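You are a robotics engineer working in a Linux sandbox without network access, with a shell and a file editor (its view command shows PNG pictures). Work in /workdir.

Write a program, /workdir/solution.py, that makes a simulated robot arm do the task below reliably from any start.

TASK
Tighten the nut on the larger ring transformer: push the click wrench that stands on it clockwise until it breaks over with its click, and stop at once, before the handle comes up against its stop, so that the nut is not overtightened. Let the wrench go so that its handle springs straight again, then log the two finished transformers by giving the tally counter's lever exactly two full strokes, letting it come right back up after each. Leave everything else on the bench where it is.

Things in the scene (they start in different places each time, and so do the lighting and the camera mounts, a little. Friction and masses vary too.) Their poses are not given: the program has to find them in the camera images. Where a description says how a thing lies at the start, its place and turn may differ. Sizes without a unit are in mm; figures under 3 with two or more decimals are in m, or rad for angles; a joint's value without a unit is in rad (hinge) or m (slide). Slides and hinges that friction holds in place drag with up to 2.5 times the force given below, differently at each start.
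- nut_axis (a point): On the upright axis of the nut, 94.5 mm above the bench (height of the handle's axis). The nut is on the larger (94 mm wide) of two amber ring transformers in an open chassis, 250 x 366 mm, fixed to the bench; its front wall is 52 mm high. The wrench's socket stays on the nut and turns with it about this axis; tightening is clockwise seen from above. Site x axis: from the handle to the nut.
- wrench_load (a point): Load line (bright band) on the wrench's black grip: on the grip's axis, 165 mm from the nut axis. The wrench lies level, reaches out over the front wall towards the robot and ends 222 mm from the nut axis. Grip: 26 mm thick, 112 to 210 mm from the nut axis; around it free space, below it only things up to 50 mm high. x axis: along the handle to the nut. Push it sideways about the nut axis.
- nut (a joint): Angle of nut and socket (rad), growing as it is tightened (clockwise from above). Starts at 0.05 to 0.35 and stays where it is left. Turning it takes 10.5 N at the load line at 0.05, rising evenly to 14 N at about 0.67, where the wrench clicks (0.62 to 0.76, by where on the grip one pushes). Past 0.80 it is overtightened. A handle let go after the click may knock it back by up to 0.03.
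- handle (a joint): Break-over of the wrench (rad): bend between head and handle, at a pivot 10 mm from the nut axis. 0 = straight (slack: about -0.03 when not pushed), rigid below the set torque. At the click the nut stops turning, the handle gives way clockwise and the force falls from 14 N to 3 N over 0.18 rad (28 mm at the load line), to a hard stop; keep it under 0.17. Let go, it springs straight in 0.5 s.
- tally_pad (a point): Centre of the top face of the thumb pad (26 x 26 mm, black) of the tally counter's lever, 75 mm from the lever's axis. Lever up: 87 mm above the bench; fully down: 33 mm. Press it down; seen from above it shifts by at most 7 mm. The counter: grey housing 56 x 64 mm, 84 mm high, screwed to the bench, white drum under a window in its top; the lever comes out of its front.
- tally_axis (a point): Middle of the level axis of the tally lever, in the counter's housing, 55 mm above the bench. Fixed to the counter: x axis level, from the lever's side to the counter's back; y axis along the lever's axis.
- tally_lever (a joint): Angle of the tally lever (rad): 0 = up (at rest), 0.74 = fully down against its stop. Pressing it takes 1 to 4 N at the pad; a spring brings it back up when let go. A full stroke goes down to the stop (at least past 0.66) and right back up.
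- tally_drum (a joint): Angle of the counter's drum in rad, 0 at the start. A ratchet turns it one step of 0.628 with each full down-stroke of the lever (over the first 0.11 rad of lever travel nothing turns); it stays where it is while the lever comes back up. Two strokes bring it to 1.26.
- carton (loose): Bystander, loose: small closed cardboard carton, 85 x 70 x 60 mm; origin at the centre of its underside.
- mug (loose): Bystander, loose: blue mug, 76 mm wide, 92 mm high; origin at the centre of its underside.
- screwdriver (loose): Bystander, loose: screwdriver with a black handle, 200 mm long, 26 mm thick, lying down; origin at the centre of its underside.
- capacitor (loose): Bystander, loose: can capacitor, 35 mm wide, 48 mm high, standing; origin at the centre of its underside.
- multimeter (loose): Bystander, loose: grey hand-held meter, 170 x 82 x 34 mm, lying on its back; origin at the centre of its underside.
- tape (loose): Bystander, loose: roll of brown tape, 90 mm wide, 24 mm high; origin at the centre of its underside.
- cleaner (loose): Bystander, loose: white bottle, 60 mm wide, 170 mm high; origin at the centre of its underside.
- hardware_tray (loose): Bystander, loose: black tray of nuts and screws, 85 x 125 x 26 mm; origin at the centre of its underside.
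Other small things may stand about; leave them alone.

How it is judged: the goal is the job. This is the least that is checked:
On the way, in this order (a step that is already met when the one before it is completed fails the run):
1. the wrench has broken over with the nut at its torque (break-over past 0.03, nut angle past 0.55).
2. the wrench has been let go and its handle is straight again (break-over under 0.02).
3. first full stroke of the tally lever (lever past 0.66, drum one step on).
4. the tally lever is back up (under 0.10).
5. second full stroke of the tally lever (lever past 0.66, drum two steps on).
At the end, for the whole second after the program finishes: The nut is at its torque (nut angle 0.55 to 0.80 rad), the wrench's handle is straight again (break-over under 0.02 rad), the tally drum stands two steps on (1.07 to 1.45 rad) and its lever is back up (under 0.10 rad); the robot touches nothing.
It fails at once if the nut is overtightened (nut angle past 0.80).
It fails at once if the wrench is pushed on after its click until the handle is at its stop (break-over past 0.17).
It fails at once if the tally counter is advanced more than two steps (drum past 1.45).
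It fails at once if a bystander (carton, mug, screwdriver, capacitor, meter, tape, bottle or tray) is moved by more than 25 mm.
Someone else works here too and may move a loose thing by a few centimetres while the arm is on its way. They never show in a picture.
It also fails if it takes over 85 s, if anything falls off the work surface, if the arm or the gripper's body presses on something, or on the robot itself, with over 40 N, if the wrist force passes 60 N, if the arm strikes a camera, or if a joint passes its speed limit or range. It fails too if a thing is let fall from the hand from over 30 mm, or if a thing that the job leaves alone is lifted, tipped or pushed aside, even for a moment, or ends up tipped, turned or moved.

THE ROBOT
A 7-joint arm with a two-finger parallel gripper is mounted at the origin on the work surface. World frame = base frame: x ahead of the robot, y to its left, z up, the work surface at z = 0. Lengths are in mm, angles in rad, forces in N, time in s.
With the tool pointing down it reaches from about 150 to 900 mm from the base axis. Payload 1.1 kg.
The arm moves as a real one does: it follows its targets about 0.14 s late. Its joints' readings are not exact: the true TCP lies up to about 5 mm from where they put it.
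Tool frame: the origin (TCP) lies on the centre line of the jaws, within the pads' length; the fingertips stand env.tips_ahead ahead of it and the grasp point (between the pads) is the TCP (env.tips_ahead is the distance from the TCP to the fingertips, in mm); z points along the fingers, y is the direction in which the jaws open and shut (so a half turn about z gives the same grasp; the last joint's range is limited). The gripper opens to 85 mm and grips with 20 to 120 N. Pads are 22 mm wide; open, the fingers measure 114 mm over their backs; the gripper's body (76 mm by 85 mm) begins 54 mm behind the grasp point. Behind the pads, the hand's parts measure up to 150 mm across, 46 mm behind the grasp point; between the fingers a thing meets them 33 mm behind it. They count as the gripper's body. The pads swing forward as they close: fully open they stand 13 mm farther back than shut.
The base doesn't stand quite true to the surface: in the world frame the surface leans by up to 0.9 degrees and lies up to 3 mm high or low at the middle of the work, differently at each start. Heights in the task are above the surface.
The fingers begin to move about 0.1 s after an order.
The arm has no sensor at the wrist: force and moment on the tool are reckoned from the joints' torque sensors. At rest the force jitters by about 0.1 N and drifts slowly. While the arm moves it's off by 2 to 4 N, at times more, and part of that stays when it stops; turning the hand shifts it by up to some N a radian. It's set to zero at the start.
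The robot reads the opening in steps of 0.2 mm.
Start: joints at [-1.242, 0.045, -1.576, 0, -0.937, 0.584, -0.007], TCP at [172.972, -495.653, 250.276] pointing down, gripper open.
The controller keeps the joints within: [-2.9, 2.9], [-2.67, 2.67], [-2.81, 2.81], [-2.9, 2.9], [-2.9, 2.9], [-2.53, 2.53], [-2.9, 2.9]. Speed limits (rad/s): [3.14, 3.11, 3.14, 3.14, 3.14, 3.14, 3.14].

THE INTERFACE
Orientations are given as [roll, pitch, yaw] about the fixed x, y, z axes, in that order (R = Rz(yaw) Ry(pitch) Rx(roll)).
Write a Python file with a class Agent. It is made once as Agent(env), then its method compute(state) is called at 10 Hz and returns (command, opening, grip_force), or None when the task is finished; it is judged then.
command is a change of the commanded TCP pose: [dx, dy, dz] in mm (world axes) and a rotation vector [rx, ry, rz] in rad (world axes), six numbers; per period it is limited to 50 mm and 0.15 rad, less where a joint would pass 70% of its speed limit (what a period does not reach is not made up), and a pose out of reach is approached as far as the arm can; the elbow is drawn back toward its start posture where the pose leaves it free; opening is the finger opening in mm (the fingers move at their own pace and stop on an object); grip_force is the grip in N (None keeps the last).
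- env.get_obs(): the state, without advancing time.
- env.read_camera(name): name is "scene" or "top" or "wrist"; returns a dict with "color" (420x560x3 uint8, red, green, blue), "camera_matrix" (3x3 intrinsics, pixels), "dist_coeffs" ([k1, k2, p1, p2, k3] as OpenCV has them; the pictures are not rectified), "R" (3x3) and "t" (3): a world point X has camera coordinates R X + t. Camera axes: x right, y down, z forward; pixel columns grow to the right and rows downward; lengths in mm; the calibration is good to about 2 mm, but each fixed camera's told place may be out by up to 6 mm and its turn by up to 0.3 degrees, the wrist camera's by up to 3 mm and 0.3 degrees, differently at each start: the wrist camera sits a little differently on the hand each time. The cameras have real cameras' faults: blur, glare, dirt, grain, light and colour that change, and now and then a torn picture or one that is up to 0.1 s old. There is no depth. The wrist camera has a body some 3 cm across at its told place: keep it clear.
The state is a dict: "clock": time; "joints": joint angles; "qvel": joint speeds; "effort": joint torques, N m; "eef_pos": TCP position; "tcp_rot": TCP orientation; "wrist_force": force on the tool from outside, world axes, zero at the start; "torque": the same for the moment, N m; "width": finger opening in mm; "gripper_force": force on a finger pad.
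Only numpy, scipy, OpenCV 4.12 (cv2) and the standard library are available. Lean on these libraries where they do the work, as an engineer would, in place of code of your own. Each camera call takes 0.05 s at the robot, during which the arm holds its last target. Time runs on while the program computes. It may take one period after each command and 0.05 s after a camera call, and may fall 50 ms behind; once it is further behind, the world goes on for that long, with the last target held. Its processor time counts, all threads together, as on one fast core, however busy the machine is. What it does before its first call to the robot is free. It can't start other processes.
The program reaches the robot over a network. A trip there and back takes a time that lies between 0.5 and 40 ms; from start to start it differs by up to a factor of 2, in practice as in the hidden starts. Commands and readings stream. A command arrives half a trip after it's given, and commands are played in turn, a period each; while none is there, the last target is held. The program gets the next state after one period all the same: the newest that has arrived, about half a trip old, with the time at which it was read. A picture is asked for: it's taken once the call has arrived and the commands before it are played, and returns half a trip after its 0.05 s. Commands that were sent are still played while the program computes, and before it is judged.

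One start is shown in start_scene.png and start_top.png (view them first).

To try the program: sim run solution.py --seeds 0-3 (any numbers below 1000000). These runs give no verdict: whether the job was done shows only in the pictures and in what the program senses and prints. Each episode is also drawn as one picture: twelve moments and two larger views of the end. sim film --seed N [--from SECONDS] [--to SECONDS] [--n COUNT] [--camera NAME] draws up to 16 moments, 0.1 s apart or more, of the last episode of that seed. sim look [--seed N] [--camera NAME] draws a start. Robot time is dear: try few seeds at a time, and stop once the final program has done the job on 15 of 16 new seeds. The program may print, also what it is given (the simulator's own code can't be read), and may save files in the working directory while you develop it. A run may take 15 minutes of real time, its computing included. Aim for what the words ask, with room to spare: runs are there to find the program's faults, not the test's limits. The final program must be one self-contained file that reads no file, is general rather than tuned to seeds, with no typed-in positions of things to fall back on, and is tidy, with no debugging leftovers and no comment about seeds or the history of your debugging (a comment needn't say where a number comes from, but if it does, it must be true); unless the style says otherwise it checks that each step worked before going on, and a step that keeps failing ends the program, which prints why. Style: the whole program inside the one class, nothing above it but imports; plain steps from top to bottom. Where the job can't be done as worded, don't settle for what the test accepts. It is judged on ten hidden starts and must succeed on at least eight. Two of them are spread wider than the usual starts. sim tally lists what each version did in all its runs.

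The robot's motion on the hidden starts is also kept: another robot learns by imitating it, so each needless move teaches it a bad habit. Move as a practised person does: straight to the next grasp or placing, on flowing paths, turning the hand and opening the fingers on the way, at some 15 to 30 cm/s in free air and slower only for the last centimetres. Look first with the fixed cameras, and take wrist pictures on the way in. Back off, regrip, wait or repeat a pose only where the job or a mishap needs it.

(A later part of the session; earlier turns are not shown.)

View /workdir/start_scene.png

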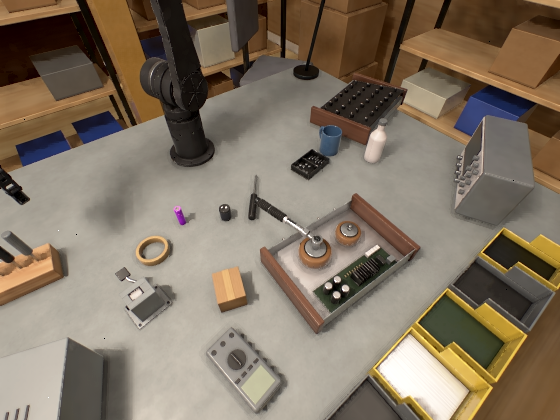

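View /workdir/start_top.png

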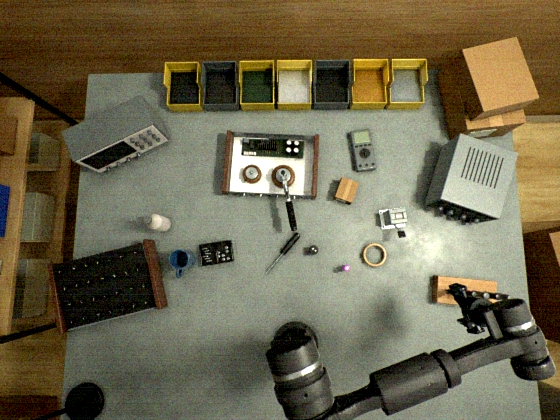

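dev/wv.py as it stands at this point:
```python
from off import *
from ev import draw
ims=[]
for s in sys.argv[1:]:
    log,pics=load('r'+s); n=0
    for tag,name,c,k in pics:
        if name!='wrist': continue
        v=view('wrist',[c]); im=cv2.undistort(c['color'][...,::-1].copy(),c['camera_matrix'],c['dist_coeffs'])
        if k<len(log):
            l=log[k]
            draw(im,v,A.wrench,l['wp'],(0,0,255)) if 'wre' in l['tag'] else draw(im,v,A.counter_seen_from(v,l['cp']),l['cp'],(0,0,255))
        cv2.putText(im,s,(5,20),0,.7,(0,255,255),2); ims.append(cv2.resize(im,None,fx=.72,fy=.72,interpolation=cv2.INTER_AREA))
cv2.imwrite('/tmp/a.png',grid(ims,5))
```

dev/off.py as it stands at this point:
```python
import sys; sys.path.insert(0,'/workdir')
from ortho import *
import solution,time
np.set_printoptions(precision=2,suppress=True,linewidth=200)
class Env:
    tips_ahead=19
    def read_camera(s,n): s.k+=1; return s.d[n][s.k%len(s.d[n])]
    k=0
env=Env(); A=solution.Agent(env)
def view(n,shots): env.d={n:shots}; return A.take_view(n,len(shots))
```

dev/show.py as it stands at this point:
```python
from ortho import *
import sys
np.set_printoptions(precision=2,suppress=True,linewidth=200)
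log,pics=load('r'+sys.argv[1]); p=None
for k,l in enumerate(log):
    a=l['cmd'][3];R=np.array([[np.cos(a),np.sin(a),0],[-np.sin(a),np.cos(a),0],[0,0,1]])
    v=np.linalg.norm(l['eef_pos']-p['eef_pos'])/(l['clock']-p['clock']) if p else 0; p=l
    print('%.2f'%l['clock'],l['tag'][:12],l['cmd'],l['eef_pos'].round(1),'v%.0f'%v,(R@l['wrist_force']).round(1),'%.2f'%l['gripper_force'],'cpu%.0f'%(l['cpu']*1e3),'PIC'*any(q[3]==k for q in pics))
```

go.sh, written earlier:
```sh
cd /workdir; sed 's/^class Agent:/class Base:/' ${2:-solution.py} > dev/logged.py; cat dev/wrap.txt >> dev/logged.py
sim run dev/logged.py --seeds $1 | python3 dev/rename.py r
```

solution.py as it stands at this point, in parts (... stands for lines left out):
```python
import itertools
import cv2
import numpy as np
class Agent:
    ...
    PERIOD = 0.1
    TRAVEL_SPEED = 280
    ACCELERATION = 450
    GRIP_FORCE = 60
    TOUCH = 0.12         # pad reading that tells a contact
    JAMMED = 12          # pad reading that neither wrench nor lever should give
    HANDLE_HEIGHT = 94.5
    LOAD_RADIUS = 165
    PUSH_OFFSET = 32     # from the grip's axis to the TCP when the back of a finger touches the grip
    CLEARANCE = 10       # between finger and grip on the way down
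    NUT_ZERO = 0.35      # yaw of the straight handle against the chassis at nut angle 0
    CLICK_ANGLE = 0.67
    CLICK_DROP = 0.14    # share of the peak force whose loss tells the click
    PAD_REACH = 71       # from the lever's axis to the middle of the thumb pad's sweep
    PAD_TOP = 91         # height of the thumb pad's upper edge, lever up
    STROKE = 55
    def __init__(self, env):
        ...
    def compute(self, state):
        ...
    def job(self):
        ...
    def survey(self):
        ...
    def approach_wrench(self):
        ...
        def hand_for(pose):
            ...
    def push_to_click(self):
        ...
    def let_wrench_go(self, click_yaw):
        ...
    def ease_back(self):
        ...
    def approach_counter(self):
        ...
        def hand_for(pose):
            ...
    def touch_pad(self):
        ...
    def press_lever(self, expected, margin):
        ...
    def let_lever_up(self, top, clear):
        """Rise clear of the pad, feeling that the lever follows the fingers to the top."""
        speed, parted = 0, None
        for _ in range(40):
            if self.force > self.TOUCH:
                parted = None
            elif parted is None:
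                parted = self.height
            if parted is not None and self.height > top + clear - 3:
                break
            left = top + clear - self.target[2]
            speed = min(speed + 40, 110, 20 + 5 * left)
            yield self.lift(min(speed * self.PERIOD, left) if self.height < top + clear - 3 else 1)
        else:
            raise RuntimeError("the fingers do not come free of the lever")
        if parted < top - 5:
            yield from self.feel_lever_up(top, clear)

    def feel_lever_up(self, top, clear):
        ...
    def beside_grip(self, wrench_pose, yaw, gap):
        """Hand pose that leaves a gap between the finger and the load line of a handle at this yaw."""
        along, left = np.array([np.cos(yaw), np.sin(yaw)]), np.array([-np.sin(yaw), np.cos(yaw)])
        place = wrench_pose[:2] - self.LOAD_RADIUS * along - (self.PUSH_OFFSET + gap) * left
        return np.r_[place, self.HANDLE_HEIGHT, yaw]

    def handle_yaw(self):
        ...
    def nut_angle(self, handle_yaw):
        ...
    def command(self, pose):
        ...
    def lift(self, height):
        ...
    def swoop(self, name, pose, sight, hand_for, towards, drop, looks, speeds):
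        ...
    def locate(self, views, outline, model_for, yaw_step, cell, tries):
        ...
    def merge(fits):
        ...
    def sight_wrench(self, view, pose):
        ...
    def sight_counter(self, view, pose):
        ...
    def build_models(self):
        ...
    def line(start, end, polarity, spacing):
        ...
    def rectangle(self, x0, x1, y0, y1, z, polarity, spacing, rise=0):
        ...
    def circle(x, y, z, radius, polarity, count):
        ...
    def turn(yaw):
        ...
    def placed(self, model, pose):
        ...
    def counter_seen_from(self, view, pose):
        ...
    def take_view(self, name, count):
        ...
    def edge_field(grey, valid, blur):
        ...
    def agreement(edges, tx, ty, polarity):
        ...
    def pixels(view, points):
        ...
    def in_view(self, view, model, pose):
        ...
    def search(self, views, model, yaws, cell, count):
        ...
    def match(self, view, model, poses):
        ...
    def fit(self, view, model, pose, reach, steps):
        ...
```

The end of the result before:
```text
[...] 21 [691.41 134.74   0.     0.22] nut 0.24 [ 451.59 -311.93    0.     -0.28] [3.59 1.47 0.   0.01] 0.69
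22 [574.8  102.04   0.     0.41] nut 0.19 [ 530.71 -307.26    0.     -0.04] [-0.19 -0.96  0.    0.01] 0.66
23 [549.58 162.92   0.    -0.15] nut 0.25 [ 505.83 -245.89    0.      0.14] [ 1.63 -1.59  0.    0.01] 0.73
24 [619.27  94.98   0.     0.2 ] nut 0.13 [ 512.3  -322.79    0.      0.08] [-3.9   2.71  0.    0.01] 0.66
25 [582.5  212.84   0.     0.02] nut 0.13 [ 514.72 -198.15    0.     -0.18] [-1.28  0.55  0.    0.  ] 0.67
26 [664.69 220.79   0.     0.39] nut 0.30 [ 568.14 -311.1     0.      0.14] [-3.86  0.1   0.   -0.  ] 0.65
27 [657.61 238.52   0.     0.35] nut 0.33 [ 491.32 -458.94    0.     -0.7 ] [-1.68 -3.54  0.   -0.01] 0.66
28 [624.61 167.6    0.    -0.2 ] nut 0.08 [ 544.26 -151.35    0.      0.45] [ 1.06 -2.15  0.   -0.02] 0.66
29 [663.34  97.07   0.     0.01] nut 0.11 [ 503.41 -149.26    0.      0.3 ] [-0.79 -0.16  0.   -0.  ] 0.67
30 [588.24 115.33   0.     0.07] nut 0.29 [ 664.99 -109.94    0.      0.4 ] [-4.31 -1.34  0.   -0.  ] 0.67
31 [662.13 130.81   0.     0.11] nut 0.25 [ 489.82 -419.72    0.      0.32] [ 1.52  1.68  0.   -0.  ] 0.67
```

```bash
cd /workdir; for s in 3 11 20 27 30; do bash dev/go.sh $s | grep -v -E "drawn|printed|1 run"; done; cd dev; python3 chk.py 3 11 20 27 30; python3 wv.py 3 11 20 27 30
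```

View /tmp/a.png

```text
seed 3: ran (15.7 s, 0.51 s of it while the program computed)
  peaks (forces smoothed over 0.04 s; joint_speed as a share of its limit): {'wrist_N': 25.22, 'joint_speed': 0.2}
      sight n=62 [522.39 -12.64   0.     0.57] moved [-1.5   3.68  0.    0.02] 0.87
      sight n=65 [524.53 -12.3    0.     0.56] moved [ 1.4   2.19  0.   -0.  ] 0.87
      sight n=146 [ 4.7675e+02 -1.7554e+02 -2.9000e+00  5.0000e-02] moved [-2.    1.1  -2.9  -0.02] 0.45
      sight n=137 [ 4.7665e+02 -1.7409e+02 -3.1000e+00  6.0000e-02] moved [-1.1  2.  -3.1  0. ] 0.51
    Done: the wrench clicked at a nut angle of about 0.64; two strokes logged.
seed 11: ran (16.67 s, 0.6 s of it while the program computed)
  peaks (forces smoothed over 0.04 s; joint_speed as a share of its limit): {'wrist_N': 24.12, 'joint_speed': 0.37}
      sight n=67 [5.0790e+02 1.1431e+02 0.0000e+00 3.4000e-01] moved [4.3  5.08 0.   0.03] 0.84
      sight n=67 [5.0744e+02 1.1351e+02 0.0000e+00 3.3000e-01] moved [ 1.7   1.75  0.   -0.  ] 0.83
      sight n=147 [ 4.8232e+02 -8.0760e+01 -4.9000e+00  4.5000e-01] moved [ 1.    1.5  -4.9  -0.01] 0.52
      sight n=147 [ 4.8282e+02 -8.0810e+01 -1.4000e+00  4.6000e-01] moved [ 1.   0.7 -1.4  0. ] 0.52
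    Done: the wrench clicked at a nut angle of about 0.68; two strokes logged.
seed 20: ran (17.44 s, 0.65 s of it while the program computed)
  peaks (forces smoothed over 0.04 s; joint_speed as a share of its limit): {'wrist_N': 15.77, 'joint_speed': 0.27}
      sight n=72 [ 4.0188e+02  1.7393e+02  0.0000e+00 -4.0000e-02] moved [1.3  5.25 0.   0.04] 0.53
      sight n=72 [ 4.0200e+02  1.7358e+02  0.0000e+00 -7.0000e-02] moved [ 0.8   2.27  0.   -0.01] 0.74
      sight n=146 [ 4.8327e+02 -4.7702e+02  5.5000e+00 -2.8000e-01] moved [ 2.9  -0.6   5.5  -0.01] 0.52
      sight n=145 [ 4.8322e+02 -4.7542e+02  6.3000e+00 -2.6000e-01] moved [1.4  1.3  6.3  0.01] 0.59
    Done: the wrench clicked at a nut angle of about 0.65; two strokes logged.
seed 27: ran (16.84 s, 0.44 s of it while the program computed)
  peaks (forces smoothed over 0.04 s; joint_speed as a share of its limit): {'wrist_N': 16.31, 'joint_speed': 0.23}
      sight n=65 [4.9025e+02 1.7970e+02 0.0000e+00 3.8000e-01] moved [-12.5   -1.75   0.     0.03] 0.70
      sight n=67 [5.0079e+02 1.8232e+02 0.0000e+00 3.6000e-01] moved [ 4.3   1.75  0.   -0.01] 0.82
      sight n=68 [4.9922e+02 1.8132e+02 0.0000e+00 3.6000e-01] moved [ 1.3   0.18  0.   -0.01] 0.86
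      sight n=143 [ 486.23 -464.62   -1.     -0.7 ] moved [-5.1  -5.6  -1.   -0.01] 0.51
      sight n=149 [ 484.08 -468.52   -6.3    -0.69] moved [-4.7  -6.7  -6.3   0.01] 0.49
      sight n=145 [ 485.71 -463.56   -2.     -0.68] moved [-1.5   0.5  -2.    0.01] 0.69
    Done: the wrench clicked at a nut angle of about 0.66; two strokes logged.
seed 30: ran (15.46 s, 0.36 s of it while the program computed)
  peaks (forces smoothed over 0.04 s; joint_speed as a share of its limit): {'wrist_N': 16.25, 'joint_speed': 0.3}
      sight n=71 [4.1957e+02 1.0723e+02 0.0000e+00 1.1000e-01] moved [-4.    3.5   0.    0.04] 0.65
      sight n=72 [4.2583e+02 1.0749e+02 0.0000e+00 8.0000e-02] moved [ 4.3   2.01  0.   -0.01] 0.81
      sight n=69 [4.1896e+02 1.0834e+02 0.0000e+00 8.0000e-02] moved [-4.    2.19  0.   -0.01] 0.78
      sight n=136 [ 6.6579e+02 -1.0980e+02  2.2000e+00  3.8000e-01] moved [ 1.    0.2   2.2  -0.03] 0.58
      sight n=145 [ 6.6469e+02 -1.1040e+02  6.0000e-01  3.8000e-01] moved [-0.6  -0.5   0.6  -0.01] 0.60
    Done: the wrench clicked at a nut angle of about 0.65; two strokes logged.
3 nut cam 0.08->0.64 | click est 0.64 pk 6.6 bend(force) 0.062 bend(pos) 0.066 | contact mm -2.3..3.3 (1.0) | pad top 106 stops [52.2 52. ] between 114 camz -3.0 springmax 2.8| wrist pics 4 T 14.2
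11 nut cam 0.11->0.64 | click est 0.68 pk 6.4 bend(force) 0.065 bend(pos) 0.065 | contact mm 3.2..8.4 (4.8) | pad top 107 stops [53.3 53.1] between 114 camz -2.6 springmax 2.3| wrist pics 4 T 15.2
20 nut cam 0.18->0.65 | click est 0.65 pk 6.5 bend(force) 0.064 bend(pos) 0.066 | contact mm 2.7..7.4 (5.6) | pad top 116 stops [62.9 63. ] between 124 camz 6.0 springmax 2.1| wrist pics 4 T 16.0
27 nut cam 0.33->0.65 | click est 0.66 pk 6.6 bend(force) 0.059 bend(pos) 0.066 | contact mm 3.2..8.1 (5.4) | pad top 108 stops [55.7 55.6] between 116 camz -1.6 springmax 2.0| wrist pics 6 T 15.3
30 nut cam 0.29->0.62 | click est 0.65 pk 6.2 bend(force) 0.060 bend(pos) 0.065 | contact mm 3.2..7.9 (5.8) | pad top 111 stops [59.  58.9] between 119 camz 1.2 springmax 1.9| wrist pics 5 T 14.0
```

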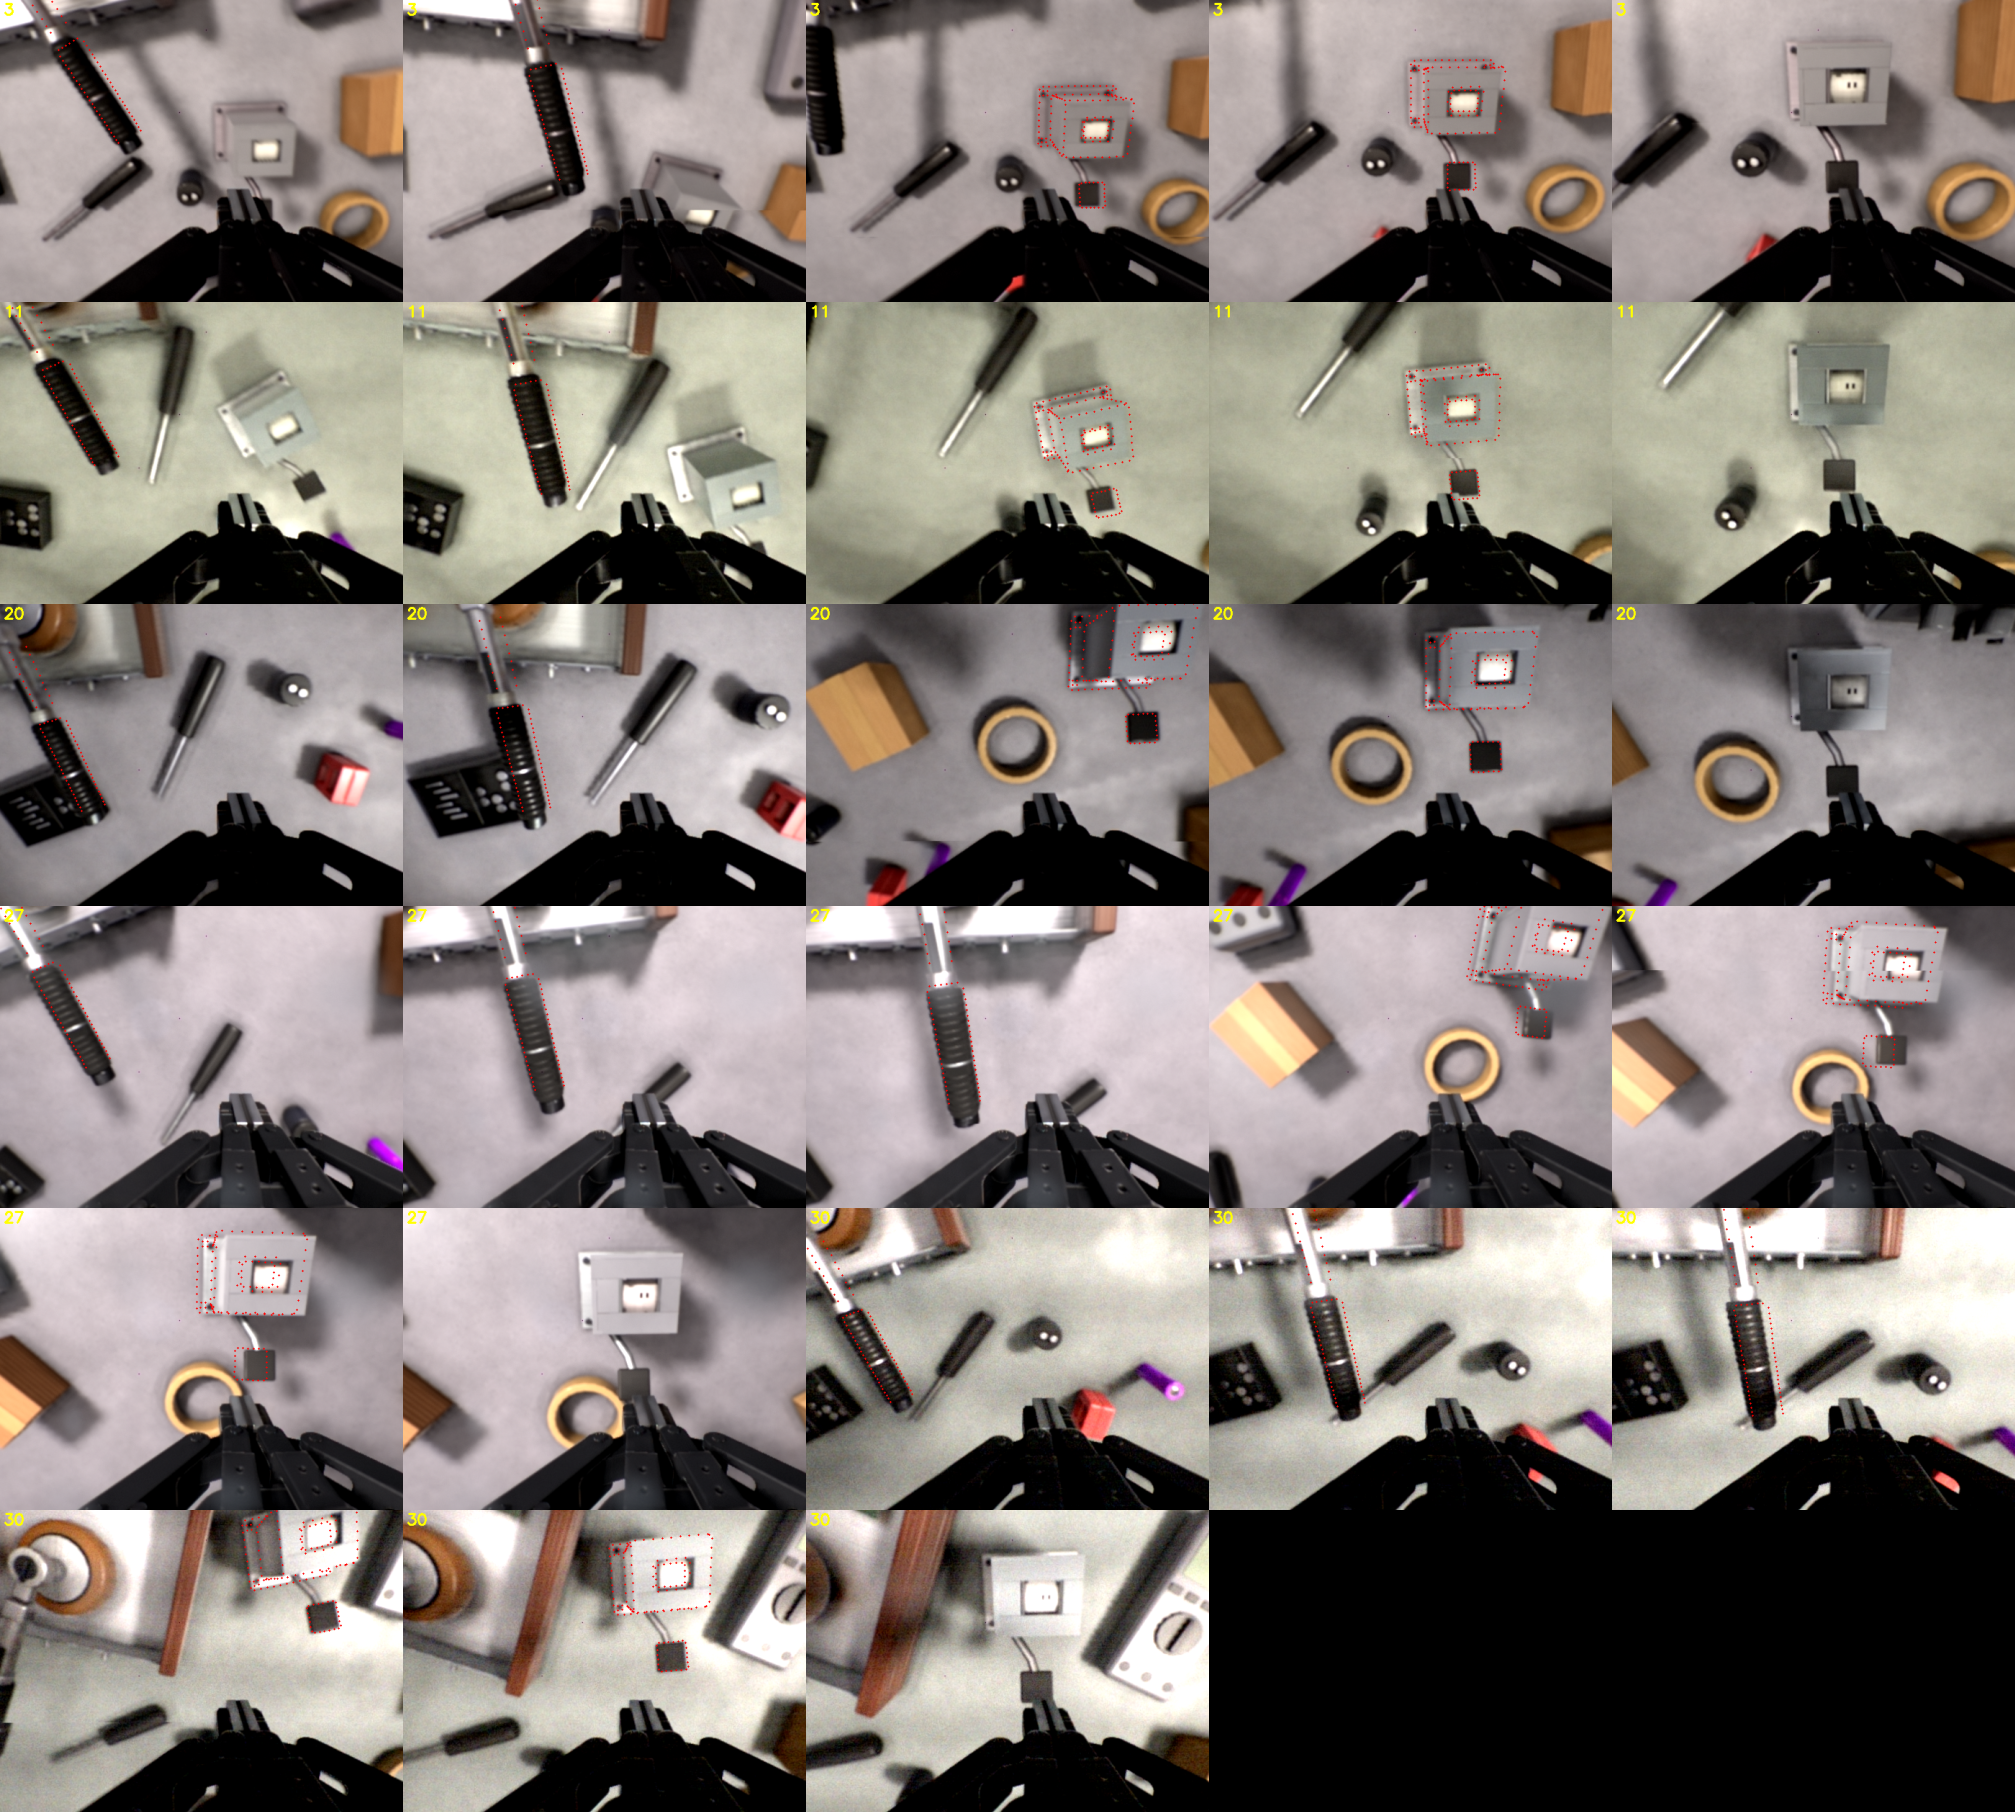

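```bash
cd /workdir/dev; cat > rib.py <<'E'
from off import *
base=A.wrench.copy(); z=94.5
VS={}
for s in '0 1 2 3 11 20 27 30'.split():
    log,pics=load('r'+s); VS[s]=([view('wrist',[c]) for t,n,c,k in pics if n=='wrist' and k<len(log) and 'wre' in log[k]['tag']],log[0]['wp'])
end=A.line((-222,9,z),(-222,-9,z),1,3)
collar=np.vstack([A.line((-110,-10,z),(-102,-10,z),0,3),A.line((-110,10,z),(-102,10,z),0,3)])
cap=np.vstack([A.line((-220,-10.5,z),(-212,-10.5,z),1,3),A.line((-212,10.5,z),(-220,10.5,z),1,3)])
band=np.vstack([A.line((-163,-6,z+12),(-163,6,z+12),-1,3),A.line((-167,6,z+12),(-167,-6,z+12),-1,3)])
for nm,m in [('base',[base]),('end',[base,end]),('end+cap',[base,end,cap]),('end+cap+band',[base,end,cap,band]),('all',[base,end,cap,band,collar])]:
    A.wrench=np.vstack(m); print(nm)
    for s,(vs,p) in VS.items():
        e=np.array([np.cos(p[3]),np.sin(p[3])]); r=[A.sight_wrench(v,p) for v in vs]
        print('  ',s,np.array([(q[:2]-p[:2])@e for q in r]).round(1),end='')
    print()
E
python3 rib.py
cd ..; sed -e 's/return np.r_\[place, self.HANDLE_HEIGHT, yaw\]/return np.r_[place, self.HANDLE_HEIGHT+9, yaw]/' -e 's/if parted < top - 5:/if True:/' solution.py > dev/hi.py; sed -e 's/return np.r_\[place, self.HANDLE_HEIGHT, yaw\]/return np.r_[place, self.HANDLE_HEIGHT-9, yaw]/' solution.py > dev/lo.py
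bash dev/go.sh 5 dev/hi.py; bash dev/go.sh 6 dev/lo.py; cd dev; python3 chk.py 5 6; python3 show.py 5 | grep -E "push|let_|press|feel"; python3 show.py 6 | grep -E "push|let_wr"
```

```text
base
   0 [-0.3  0.1]   1 [5.1 3.3]   2 [0.5 0. ]   3 [0.6 2.9]   11 [5.6 4.9]   20 [0.8 1. ]   27 [-12.4  -1.9  -2.9]   30 [-3.9  2.3  2.5]
end
   0 [-0.3  0.1]   1 [4.6 3.3]   2 [0.1 0. ]   3 [1.2 2.5]   11 [5.2 4.5]   20 [0.7 1. ]   27 [-6.4 -8.9 -2.9]   30 [2.9 2.3 2.5]
end+cap
   0 [-0.3 -0.1]   1 [4.7 3.5]   2 [0.4 0. ]   3 [1.  2.5]   11 [5.2 4.6]   20 [1.  1.2]   27 [-6.1 -8.6 -3. ]   30 [3.  2.3 2.5]
end+cap+band
   0 [-1.1 -0. ]   1 [3.1 2.4]   2 [1.2 0.8]   3 [3.2 2.5]   11 [5.1 4.8]   20 [0.6 0.7]   27 [-2.7 -3.7 -3.8]   30 [3.  2.8 3.5]
all
   0 [-1. -0.]   1 [3.1 2.5]   2 [1.2 0.9]   3 [3.1 2.1]   11 [5.  4.8]   20 [0.6 1. ]   27 [-2.6 -3.5 -3.8]   30 [2.9 2.8 3.2]
seed 5: ran (19.31 s, 0.6 s of it while the program computed)
  peaks (forces smoothed over 0.04 s; joint_speed as a share of its limit): {'wrist_N': 18.55, 'joint_speed': 0.21}
  printed:
      sight n=69 [ 4.9198e+02 -1.2900e+00  0.0000e+00  3.8000e-01] moved [6.   2.19 0.   0.02] 0.74
      sight n=66 [ 4.9157e+02 -1.6000e+00  0.0000e+00  3.7000e-01] moved [2.6  0.79 0.   0.01] 0.81
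      sight n=151 [ 4.9393e+02 -2.9532e+02 -6.3000e+00 -3.5000e-01] moved [ 2.6  -4.1  -6.3  -0.02] 0.63
      sight n=154 [ 4.9423e+02 -2.9667e+02 -5.7000e+00 -3.0000e-01] moved [ 1.6  -3.4  -5.7   0.03] 0.48
      sight n=154 [ 4.9437e+02 -2.9410e+02 -6.3000e+00 -3.3000e-01] moved [ 1.2   0.3  -6.3  -0.01] 0.61
    Done: the wrench clicked at a nut angle of about 0.64; two strokes logged.
seed 5 drawn, picture: /workdir/pics/film_42_5.png
1 run
seed 6: ran (15.42 s, 0.76 s of it while the program computed)
  peaks (forces smoothed over 0.04 s; joint_speed as a share of its limit): {'wrist_N': 18.31, 'joint_speed': 0.23}
  printed:
      sight n=69 [ 4.6277e+02  2.7340e+01  0.0000e+00 -4.0000e-02] moved [4.3  5.25 0.   0.01] 0.57
      sight n=72 [ 4.6352e+02  2.9530e+01  0.0000e+00 -3.0000e-02] moved [2.9  4.81 0.   0.01] 0.79
      sight n=149 [ 5.8366e+02 -2.6509e+02  2.6000e+00  5.0000e-02] moved [ 2.9  -2.3   2.6  -0.01] 0.54
      sight n=154 [ 5.8301e+02 -2.6374e+02  3.3000e+00  5.0000e-02] moved [ 0.8   0.2   3.3  -0.01] 0.51
    Done: the wrench clicked at a nut angle of about 0.61; two strokes logged.
seed 6 drawn, picture: /workdir/pics/film_43_6.png
1 run
5 nut cam 0.05->0.64 | click est 0.64 pk 6.6 bend(force) 0.064 bend(pos) 0.067 | contact mm 3.1..8.2 (4.1) | pad top 103 stops [53.1 53.2] between 111 camz -6.3 springmax 2.9| wrist pics 5 T 17.8
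6 nut cam 0.35->0.66 | click est 0.42 pk 6.4 bend(force) 0.057 bend(pos) 0.306 | contact mm -7.9..-3.2 (2.5) | pad top 113 stops [59.6 59.4] between 120 camz 3.1 springmax 2.0| wrist pics 4 T 13.9
4.31 push_to_clic [505.41 -36.4  103.5    0.37] [507.2 -41.2 109.7] v52 [-3.4 -5.1  1.3] 0.00 cpu0 
4.41 push_to_clic [503.13 -30.85 103.5    0.37] [507.1 -41.  105.9] v38 [-2.3 -5.2  2.5] 0.00 cpu0 
4.51 push_to_clic [499.96 -25.62 103.5    0.33] [506.1 -38.7 103.9] v32 [-1.8 -5.1  2.6] 0.00 cpu0 
4.61 push_to_clic [496.99 -20.28 103.5    0.3 ] [504. -34. 102.] v55 [-1.6 -7.   1.8] 0.00 cpu0 
4.71 push_to_clic [494.21 -14.84 103.5    0.26] [502.  -28.5 102. ] v58 [-0.7 -6.5  1.7] 0.00 cpu0 
4.81 push_to_clic [491.64  -9.3  103.5    0.23] [499.9 -23.8 102.5] v52 [ -1.  -14.6  -0.1] 4.07 cpu0 
4.91 push_to_clic [489.26  -3.67 103.5    0.19] [498.2 -20.8 102.9] v35 [ -1.1 -17.2  -1.9] 5.48 cpu0 
5.01 push_to_clic [487.09   2.05 103.5    0.15] [495.6 -15.6 102.9] v58 [ -0.4 -15.5   0.3] 5.51 cpu0 
5.11 push_to_clic [485.14   7.84 103.5    0.12] [493.1 -10.  102.9] v61 [  1.  -14.7  -0.7] 5.61 cpu0 
5.21 push_to_clic [483.39  13.69 103.5    0.08] [490.8  -4.3 102.9] v61 [  0.6 -15.5   1.1] 5.71 cpu0 
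5.31 push_to_clic [481.86  19.61 103.5    0.04] [488.8   1.4 103. ] v61 [  2.9 -16.3  -1. ] 5.81 cpu0 
5.41 push_to_clic [480.54  25.58 103.5    0.01] [486.9   7.2 103. ] v61 [  3.6 -15.9  -1.3] 5.91 cpu0 
5.51 push_to_clic [479.44  31.59 103.5   -0.03] [485.3  13.1 103. ] v61 [  4.2 -18.9  -1.9] 6.00 cpu0 
5.61 push_to_clic [478.56  37.64 103.5   -0.07] [483.9  19.1 103. ] v61 [  4.9 -18.8  -2.2] 6.10 cpu0 
5.71 push_to_clic [477.9   43.71 103.5   -0.1 ] [482.7  25.  103. ] v60 [  6.5 -19.3  -0.9] 6.19 cpu0 
5.81 push_to_clic [477.47  49.81 103.5   -0.14] [481.7  30.9 103.1] v60 [  5.5 -19.4  -0.4] 6.28 cpu0 
5.91 push_to_clic [477.25  55.92 103.5   -0.17] [481.   36.9 103.1] v60 [  5.9 -17.    0.1] 6.38 cpu0 
6.01 push_to_clic [477.26  62.03 103.5   -0.21] [480.4  42.8 103.1] v60 [  6.5 -15.2   0.6] 6.46 cpu0 
6.11 push_to_clic [477.43  67.05 103.5   -0.24] [480.   48.8 103.1] v60 [  9.2 -16.3   0.1] 6.48 cpu0 
6.21 push_to_clic [477.68  71.16 103.5   -0.27] [479.8  54.6 103.2] v58 [ 11.3 -15.9  -0.1] 6.44 cpu0 
6.31 push_to_clic [477.96  74.52 103.5   -0.29] [479.8  59.8 103.2] v52 [ 14.3 -15.7  -1.1] 6.42 cpu0 
6.41 push_to_clic [478.24  77.26 103.5   -0.3 ] [479.9  64.2 103.7] v44 [ 13.5 -15.1  -1.8] 6.45 cpu0 
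6.51 push_to_clic [478.53  79.69 103.5   -0.32] [480.1  67.9 103.8] v37 [ 14.8 -13.7  -1.8] 6.51 cpu0 
6.61 push_to_clic [478.85  82.11 103.5   -0.33] [480.4  70.9 103.7] v30 [ 14.1 -15.3  -2.2] 6.57 cpu0 
6.71 push_to_clic [479.21  84.53 103.5   -0.35] [480.6  73.5 103.7] v26 [ 15.5 -15.5  -1. ] 6.31 cpu0 
6.81 push_to_clic [479.6   86.94 103.5   -0.36] [481.   76.  103.6] v25 [ 14.7 -15.    0.4] 5.88 cpu0 
6.91 let_wrench_g [479.11  83.92 103.5   -0.34] [481.3  78.5 103.6] v26 [ 13.  -14.5  -0.8] 5.43 cpu0 
7.01 let_wrench_g [478.43  78.88 103.5   -0.31] [481.5  80.9 103.6] v24 [ 10.7 -13.   -1. ] 4.91 cpu0 
7.11 let_wrench_g [477.73  71.78 103.5   -0.27] [481.5  81.2 103.6] v3 [ 10.1 -13.3  -1.2] 4.72 cpu0 
7.21 let_wrench_g [477.33  64.66 103.5   -0.23] [481.4  78.9 103.5] v24 [  4.5 -14.   -0.3] 5.10 cpu0 
7.31 let_wrench_g [477.23  57.53 103.5   -0.18] [480.7  73.2 103.1] v57 [  2.1 -15.8   0.6] 6.04 cpu0 
7.41 let_wrench_g [477.43  50.41 103.5   -0.14] [480.2  66.7 103.1] v65 [ 0.7 -5.8  0.4] 1.23 cpu0 
10.21 press_lever [ 427.19 -271.09   89.7    -0.34] [ 427.3 -271.4  103.4] v44 [ 1.2 -2.1  1.6] 0.44 cpu0 
10.31 press_lever [ 427.19 -271.09   80.7    -0.34] [ 427.3 -271.4   98.9] v45 [ 2.  -2.4  1.6] 0.50 cpu0 
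10.41 press_lever [ 427.19 -271.09   70.7    -0.34] [ 426.9 -271.2   93.6] v53 [-1.4 -2.7  5.5] 1.97 cpu0 
10.51 press_lever [ 427.19 -271.09   62.36   -0.34] [ 426.8 -271.2   86.1] v74 [-2.7  0.2  4.9] 2.11 cpu0 
10.61 press_lever [ 427.19 -271.09   57.77   -0.34] [ 426.4 -270.9   76.4] v97 [-3.9 -2.2  5.4] 2.63 cpu0 
10.71 press_lever [ 427.19 -271.09   55.25   -0.34] [ 426.5 -271.    67.1] v93 [-1.6 -1.4  6.5] 2.64 cpu0 
10.81 press_lever [ 427.19 -271.09   53.86   -0.34] [ 427.2 -271.2   60.7] v65 [-1.  -0.5  7.7] 2.74 cpu0 
10.91 press_lever [ 427.19 -271.09   52.76   -0.34] [ 427.9 -271.4   57.1] v36 [-0.9 -0.7  8.5] 2.85 cpu0 
11.01 press_lever [ 427.19 -271.09   51.66   -0.34] [ 428.3 -271.6   55.3] v19 [-0.1  0.   8.1] 2.93 cpu0 
11.11 press_lever [ 427.19 -271.09   50.56   -0.34] [ 428.6 -271.7   54.1] v12 [0.3 0.6 8.3] 2.99 cpu0 
11.21 let_lever_up [ 427.19 -271.09   54.56   -0.34] [ 428.8 -271.7   53.3] v8 [-0.6  0.8 15.3] 6.58 cpu0 
11.31 let_lever_up [ 427.19 -271.09   62.56   -0.34] [ 428.8 -271.8   53.1] v2 [-1.6  1.2 20.1] 9.04 cpu0 
11.41 let_lever_up [ 427.19 -271.09   73.56   -0.34] [ 428.8 -271.8   53.1] v0 [-1.5  1.5 19.7] 8.91 cpu0 
11.51 let_lever_up [ 427.19 -271.09   84.56   -0.34] [ 428.3 -271.5   54.9] v19 [ 2.1 -2.2  3.1] 1.41 cpu0 
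11.61 let_lever_up [ 427.19 -271.09   95.56   -0.34] [ 426.8 -270.6   62.7] v79 [ 1.9 -3.   1.7] 1.03 cpu0 
11.71 let_lever_up [ 427.19 -271.09  105.09   -0.34] [ 426.4 -270.4   75.4] v127 [-0.5 -3.4  1.7] 0.72 cpu0 
11.81 let_lever_up [ 427.19 -271.09  109.85   -0.34] [ 427.6 -271.1   88.5] v132 [-1.  -3.6 -0.6] 0.45 cpu0 
11.91 let_lever_up [ 427.19 -271.09  110.61   -0.34] [ 428.1 -271.4  100. ] v115 [ 0.3 -3.2 -0.9] 0.37 cpu0 
12.01 let_lever_up [ 427.19 -271.09  109.11   -0.34] [ 428.1 -271.4  107.6] v76 [ 0.1 -1.8 -0. ] 0.00 cpu0 
12.11 let_lever_up [ 427.19 -271.09  108.06   -0.34] [ 427.6 -271.1  110.4] v28 [ 0.8 -2.5 -1. ] 0.00 cpu0 
12.21 let_lever_up [ 427.19 -271.09  107.06   -0.34] [ 427.4 -271.1  110.5] v2 [ 0.8 -2.4 -1.4] 0.00 cpu0 
12.31 let_lever_up [ 427.19 -271.09  106.06   -0.34] [ 427.3 -271.3  110.5] v3 [ 0.7 -2.7 -1.2] 0.00 cpu0 
12.41 let_lever_up [ 427.19 -271.09  105.06   -0.34] [ 427.3 -271.4  110.5] v1 [ 0.5 -2.8 -1.2] 0.00 cpu1 
12.51 let_lever_up [ 427.19 -271.09  104.06   -0.34] [ 427.3 -271.4  110.2] v3 [-0.2 -2.6 -0.9] 0.00 cpu0 
12.61 let_lever_up [ 427.19 -271.09  103.06   -0.34] [ 428.1 -272.1  109. ] v16 [-0.3 -3.1  0.5] 0.00 cpu0 
12.71 let_lever_up [ 427.19 -271.09  102.06   -0.34] [ 427.9 -271.9  107. ] v20 [-0.3 -3.8  0.6] 0.00 cpu0 
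12.81 let_lever_up [ 427.19 -271.09  103.77   -0.34] [ 427.3 -271.6  105.2] v19 [-1.4 -3.5  3.1] 0.41 cpu0 
12.91 let_lever_up [ 427.19 -271.09  105.48   -0.34] [ 427.2 -271.6  103.8] v14 [-0.8 -3.2  2.4] 0.42 cpu0 
13.01 let_lever_up [ 427.19 -271.09  107.19   -0.34] [ 427.1 -271.5  103.6] v3 [-0.6 -3.4  2.5] 0.41 cpu0 
13.11 let_lever_up [ 427.19 -271.09  108.9    -0.34] [ 427.1 -271.5  103.6] v0 [-0.8 -3.5  2.4] 0.41 cpu0 
13.21 let_lever_up [ 427.19 -271.09  110.61   -0.34] [ 427.1 -271.5  103.6] v1 [-0.1 -3.4  1.9] 0.39 cpu0 
13.31 let_lever_up [ 427.19 -271.09  110.61   -0.34] [ 426.5 -271.1  105. ] v15 [ 1.5 -3.5  0.7] 0.34 cpu0 
13.41 let_lever_up [ 427.19 -271.09  110.61   -0.34] [ 426.5 -271.1  107.9] v29 [ 0.2 -3.7 -0.8] 0.00 cpu0 
13.51 let_lever_up [ 427.19 -271.09  110.61   -0.34] [ 426.7 -271.3  109.8] v20 [-0.2 -3.8 -1.5] 0.00 cpu0 
13.61 press_lever [ 427.19 -271.09  104.61   -0.34] [ 427.  -271.4  110.5] v8 [-0.1 -3.5 -1.7] 0.00 cpu0 
13.71 press_lever [ 427.19 -271.09   95.61   -0.34] [ 427.  -271.4  110.8] v2 [-0.2 -3.6 -1.9] 0.00 cpu0 
13.81 press_lever [ 427.19 -271.09   85.61   -0.34] [ 427.1 -271.5  110.7] v1 [-0.3 -3.5 -1.4] 0.00 cpu0 
13.91 press_lever [ 427.19 -271.09   75.61   -0.34] [ 429.3 -272.9  105.8] v55 [ 0.5 -3.9  1.7] 0.00 cpu0 
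14.01 press_lever [ 427.19 -271.09   65.61   -0.34] [ 428.2 -272.3   94.9] v110 [-1.7 -3.5  8.1] 1.96 cpu0 
14.11 press_lever [ 427.19 -271.09   59.2    -0.34] [ 426.5 -271.3   83. ] v120 [-3.6 -4.3  6.4] 2.17 cpu0 
14.21 press_lever [ 427.19 -271.09   55.68   -0.34] [ 426.1 -271.    71.9] v111 [-3.  -3.1  7. ] 2.67 cpu0 
14.31 press_lever [ 427.19 -271.09   53.74   -0.34] [ 426.5 -271.3   63.5] v84 [-1.  -0.3  5. ] 2.67 cpu0 
14.41 press_lever [ 427.19 -271.09   52.64   -0.34] [ 427.2 -271.7   58.5] v50 [-0.8  1.9  5.9] 2.84 cpu0 
14.51 press_lever [ 427.19 -271.09   51.54   -0.34] [ 427.7 -271.9   55.9] v27 [-0.2  3.2  5.9] 2.98 cpu0 
14.61 press_lever [ 427.19 -271.09   50.44   -0.34] [ 428.  -272.1   54.5] v15 [-0.6  3.7  5.8] 3.03 cpu0 
14.71 let_lever_up [ 427.19 -271.09   54.44   -0.34] [ 428.3 -272.3   53.5] v10 [-0.8  4.   9.5] 4.72 cpu0 
14.81 let_lever_up [ 427.19 -271.09   62.44   -0.34] [ 428.3 -272.2   53.2] v3 [-2.5  3.9 16.4] 8.00 cpu0 
14.91 let_lever_up [ 427.19 -271.09   73.44   -0.34] [ 428.3 -272.3   53.2] v0 [-2.4  4.1 16.2] 7.88 cpu0 
15.01 let_lever_up [ 427.19 -271.09   84.44   -0.34] [ 427.8 -272.    55.1] v20 [ 0.3 -1.6  2. ] 1.42 cpu0 
15.11 let_lever_up [ 427.19 -271.09   95.44   -0.34] [ 426.4 -271.2   63.2] v82 [-0.9 -5.2 -0.4] 1.01 cpu0 
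15.21 let_lever_up [ 427.19 -271.09  106.44   -0.34] [ 426.1 -271.    75.8] v126 [-2.8 -4.5 -0. ] 0.71 cpu0 
15.31 let_lever_up [ 427.19 -271.09  117.44   -0.34] [ 427.3 -271.7   88.8] v130 [ 0.1 -2.  -0.5] 0.45 cpu0 
15.41 let_lever_up [ 427.19 -271.09  128.44   -0.34] [ 427.6 -271.9  100.9] v121 [ 0.8 -2.3 -1.8] 0.33 cpu0 
15.51 let_lever_up [ 427.19 -271.09  136.53   -0.34] [ 427.  -271.6  112.1] v112 [-0.  -2.7 -1.9] 0.00 cpu0 
15.61 let_lever_up [ 427.19 -271.09  140.57   -0.34] [ 426.9 -271.5  123.1] v110 [ 0.  -2.1 -2. ] 0.00 cpu0 
15.71 let_lever_up [ 427.19 -271.09  140.61   -0.34] [ 427.3 -271.7  132.8] v98 [-0.1 -3.7 -0.8] 0.00 cpu0 
15.81 let_lever_up [ 427.19 -271.09  132.61   -0.34] [ 427.5 -271.9  139.1] v63 [-0.  -2.1 -0.7] 0.00 cpu0 
15.91 let_lever_up [ 427.19 -271.09  124.61   -0.34] [ 427.5 -271.9  141. ] v19 [-0.3 -2.  -0.5] 0.00 cpu0 
16.01 let_lever_up [ 427.19 -271.09  118.91   -0.34] [ 427.5 -271.9  140.5] v5 [-1.2 -2.2  0.4] 0.00 cpu0 
16.11 let_lever_up [ 427.19 -271.09  114.92   -0.34] [ 428.5 -272.5  134.1] v65 [-1.1 -1.8  1.2] 0.00 cpu0 
16.21 let_lever_up [ 427.19 -271.09  112.13   -0.34] [ 427.4 -271.8  125.1] v91 [ 0.8 -2.8  0.4] 0.00 cpu0 
16.31 let_lever_up [ 427.19 -271.09  110.17   -0.34] [ 426.9 -271.5  118.6] v65 [ 1.  -2.6  0.1] 0.00 cpu0 
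16.41 let_lever_up [ 427.19 -271.09  108.81   -0.34] [ 426.9 -271.5  114.7] v39 [ 1.1 -3.3 -0.3] 0.00 cpu0 
16.51 let_lever_up [ 427.19 -271.09  107.81   -0.34] [ 427.1 -271.6  112.2] v25 [ 2.6 -3.2  0.4] 0.00 cpu0 
16.61 let_lever_up [ 427.19 -271.09  106.81   -0.34] [ 427.2 -271.6  110.5] v17 [ 2.5 -2.6  0.7] 0.00 cpu0 
16.71 let_lever_up [ 427.19 -271.09  105.81   -0.34] [ 427.2 -271.7  109.2] v13 [ 1.9 -2.1  1. ] 0.00 cpu0 
16.81 let_lever_up [ 427.19 -271.09  104.81   -0.34] [ 427.2 -271.7  108.2] v11 [ 1.5 -3.5  1.9] 0.00 cpu0 
16.91 let_lever_up [ 427.19 -271.09  103.81   -0.34] [ 427.2 -271.7  107.1] v10 [ 1.1 -2.9  2.3] 0.00 cpu0 
17.01 let_lever_up [ 427.19 -271.09  111.17   -0.34] [ 427.1 -271.6  106.1] v10 [ 0.4 -3.1  3.5] 0.39 cpu0 
17.11 let_lever_up [ 427.19 -271.09  118.53   -0.34] [ 427.1 -271.6  105.3] v8 [ 0.  -3.6  2.6] 0.38 cpu0 
17.21 let_lever_up [ 427.19 -271.09  125.89   -0.34] [ 427.  -271.6  105.5] v2 [ 1.3 -3.3  1.5] 0.35 cpu0 
17.31 let_lever_up [ 427.19 -271.09  133.25   -0.34] [ 425.5 -270.6  110.3] v52 [ 0.  -2.7 -0.4] 0.00 cpu0 
17.41 let_lever_up [ 427.19 -271.09  140.61   -0.34] [ 426.2 -271.   119.4] v92 [ 0.3 -3.  -1.1] 0.00 cpu0 
17.51 let_lever_up [ 427.19 -271.09  140.61   -0.34] [ 427.  -271.6  128.7] v93 [ 0.3 -2.6 -2.8] 0.00 cpu0 
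17.61 let_lever_up [ 427.19 -271.09  140.61   -0.34] [ 427.3 -271.8  136.9] v81 [-0.7 -2.4 -2.4] 0.00 cpu0 
17.71 let_lever_up [ 427.19 -271.09  140.61   -0.34] [ 427.8 -272.1  141.1] v43 [-0.4 -2.6 -2.2] 0.00 cpu0 
4.47 push_to_clic [461.98  -8.71  85.5   -0.03] [461.7 -13.9  91.4] v50 [-5.2 -2.9 -0.3] 0.00 cpu0 
4.58 push_to_clic [462.09  -2.71  85.5   -0.04] [461.7 -13.6  87.8] v37 [-4.9 -3.3  0.5] 0.00 cpu0 
4.67 push_to_clic [461.26   3.34  85.5   -0.07] [461.7 -11.2  86.3] v28 [-5.3 -4.   0.5] 0.00 cpu0 
4.78 push_to_clic [460.65   9.42  85.5   -0.11] [462.   -6.4  86.2] v48 [ -7.3 -12.    1.8] 2.53 cpu1 
4.88 push_to_clic [460.26  15.52  85.5   -0.15] [461.7  -2.5  86.1] v39 [ -7.3 -16.2   4.3] 5.33 cpu0 
4.97 push_to_clic [460.1   21.63  85.5   -0.18] [461.2   3.   85.7] v55 [ -6.1 -17.8   6.6] 6.12 cpu0 
5.08 push_to_clic [460.15  27.74  85.5   -0.22] [460.9   9.   85.5] v60 [ -4.8 -16.9   7.1] 6.46 cpu0 
5.17 push_to_clic [460.43  33.85  85.5   -0.26] [460.8  15.1  85.5] v61 [ -1.9 -17.1   6.3] 6.43 cpu0 
5.28 push_to_clic [460.93  39.94  85.5   -0.29] [461.   21.2  85.5] v61 [  0.  -17.2   6.8] 6.24 cpu0 
5.38 push_to_clic [461.6   45.61  85.5   -0.33] [461.4  27.   85.6] v59 [  0.4 -16.4   7.4] 5.98 cpu0 
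5.47 push_to_clic [462.29  50.24  85.5   -0.35] [461.9  32.8  85.7] v58 [  4.9 -16.3   7. ] 5.61 cpu0 
5.58 push_to_clic [462.95  54.01  85.5   -0.38] [462.2  38.5  85.6] v57 [  6.  -18.2   8.3] 6.20 cpu0 
5.67 push_to_clic [463.56  57.08  85.5   -0.39] [463.   43.5  85.6] v51 [  7.9 -15.9   7.5] 6.12 cpu0 
5.78 push_to_clic [464.09  59.58  85.5   -0.41] [463.8  47.6  85.6] v42 [  5.9 -16.3   7.1] 6.22 cpu0 
5.88 push_to_clic [464.64  61.96  85.5   -0.42] [464.6  51.1  85.5] v35 [  7.1 -15.7   6.9] 6.13 cpu0 
5.97 push_to_clic [465.22  64.34  85.5   -0.44] [465.3  54.   85.5] v30 [  6.3 -14.1   6.2] 5.88 cpu0 
6.08 push_to_clic [465.84  66.7   85.5   -0.45] [466.1  56.6  85.5] v27 [  5.9 -12.6   6.5] 5.64 cpu0 
6.17 let_wrench_g [465.07  63.75  85.5   -0.44] [466.8  59.1  85.6] v26 [  6.3 -11.7   6.4] 5.34 cpu0 
6.28 let_wrench_g [463.92  58.79  85.5   -0.41] [467.6  61.5  85.6] v25 [  5.3 -10.3   6.9] 4.97 cpu0 
6.38 let_wrench_g [462.55  51.79  85.5   -0.36] [467.8  61.8  85.6] v4 [ 4.9 -9.7  6.5] 4.81 cpu1 
6.47 let_wrench_g [461.49  44.74  85.5   -0.32] [467.5  59.5  85.5] v23 [ -2.9 -10.3   8.1] 5.67 cpu0 
6.58 let_wrench_g [460.72  37.65  85.5   -0.28] [465.9  53.9  85.1] v58 [ -3.9 -10.5   9.2] 7.03 cpu0 
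6.67 let_wrench_g [460.25  30.54  85.5   -0.24] [464.2  46.9  85. ] v73 [ -4.7 -12.    9.1] 7.34 cpu0 
6.78 let_wrench_g [460.09  23.41  85.5   -0.19] [463.5  41.6  85.3] v53 [-3.9  2.5  7.6] 3.17 cpu0
```

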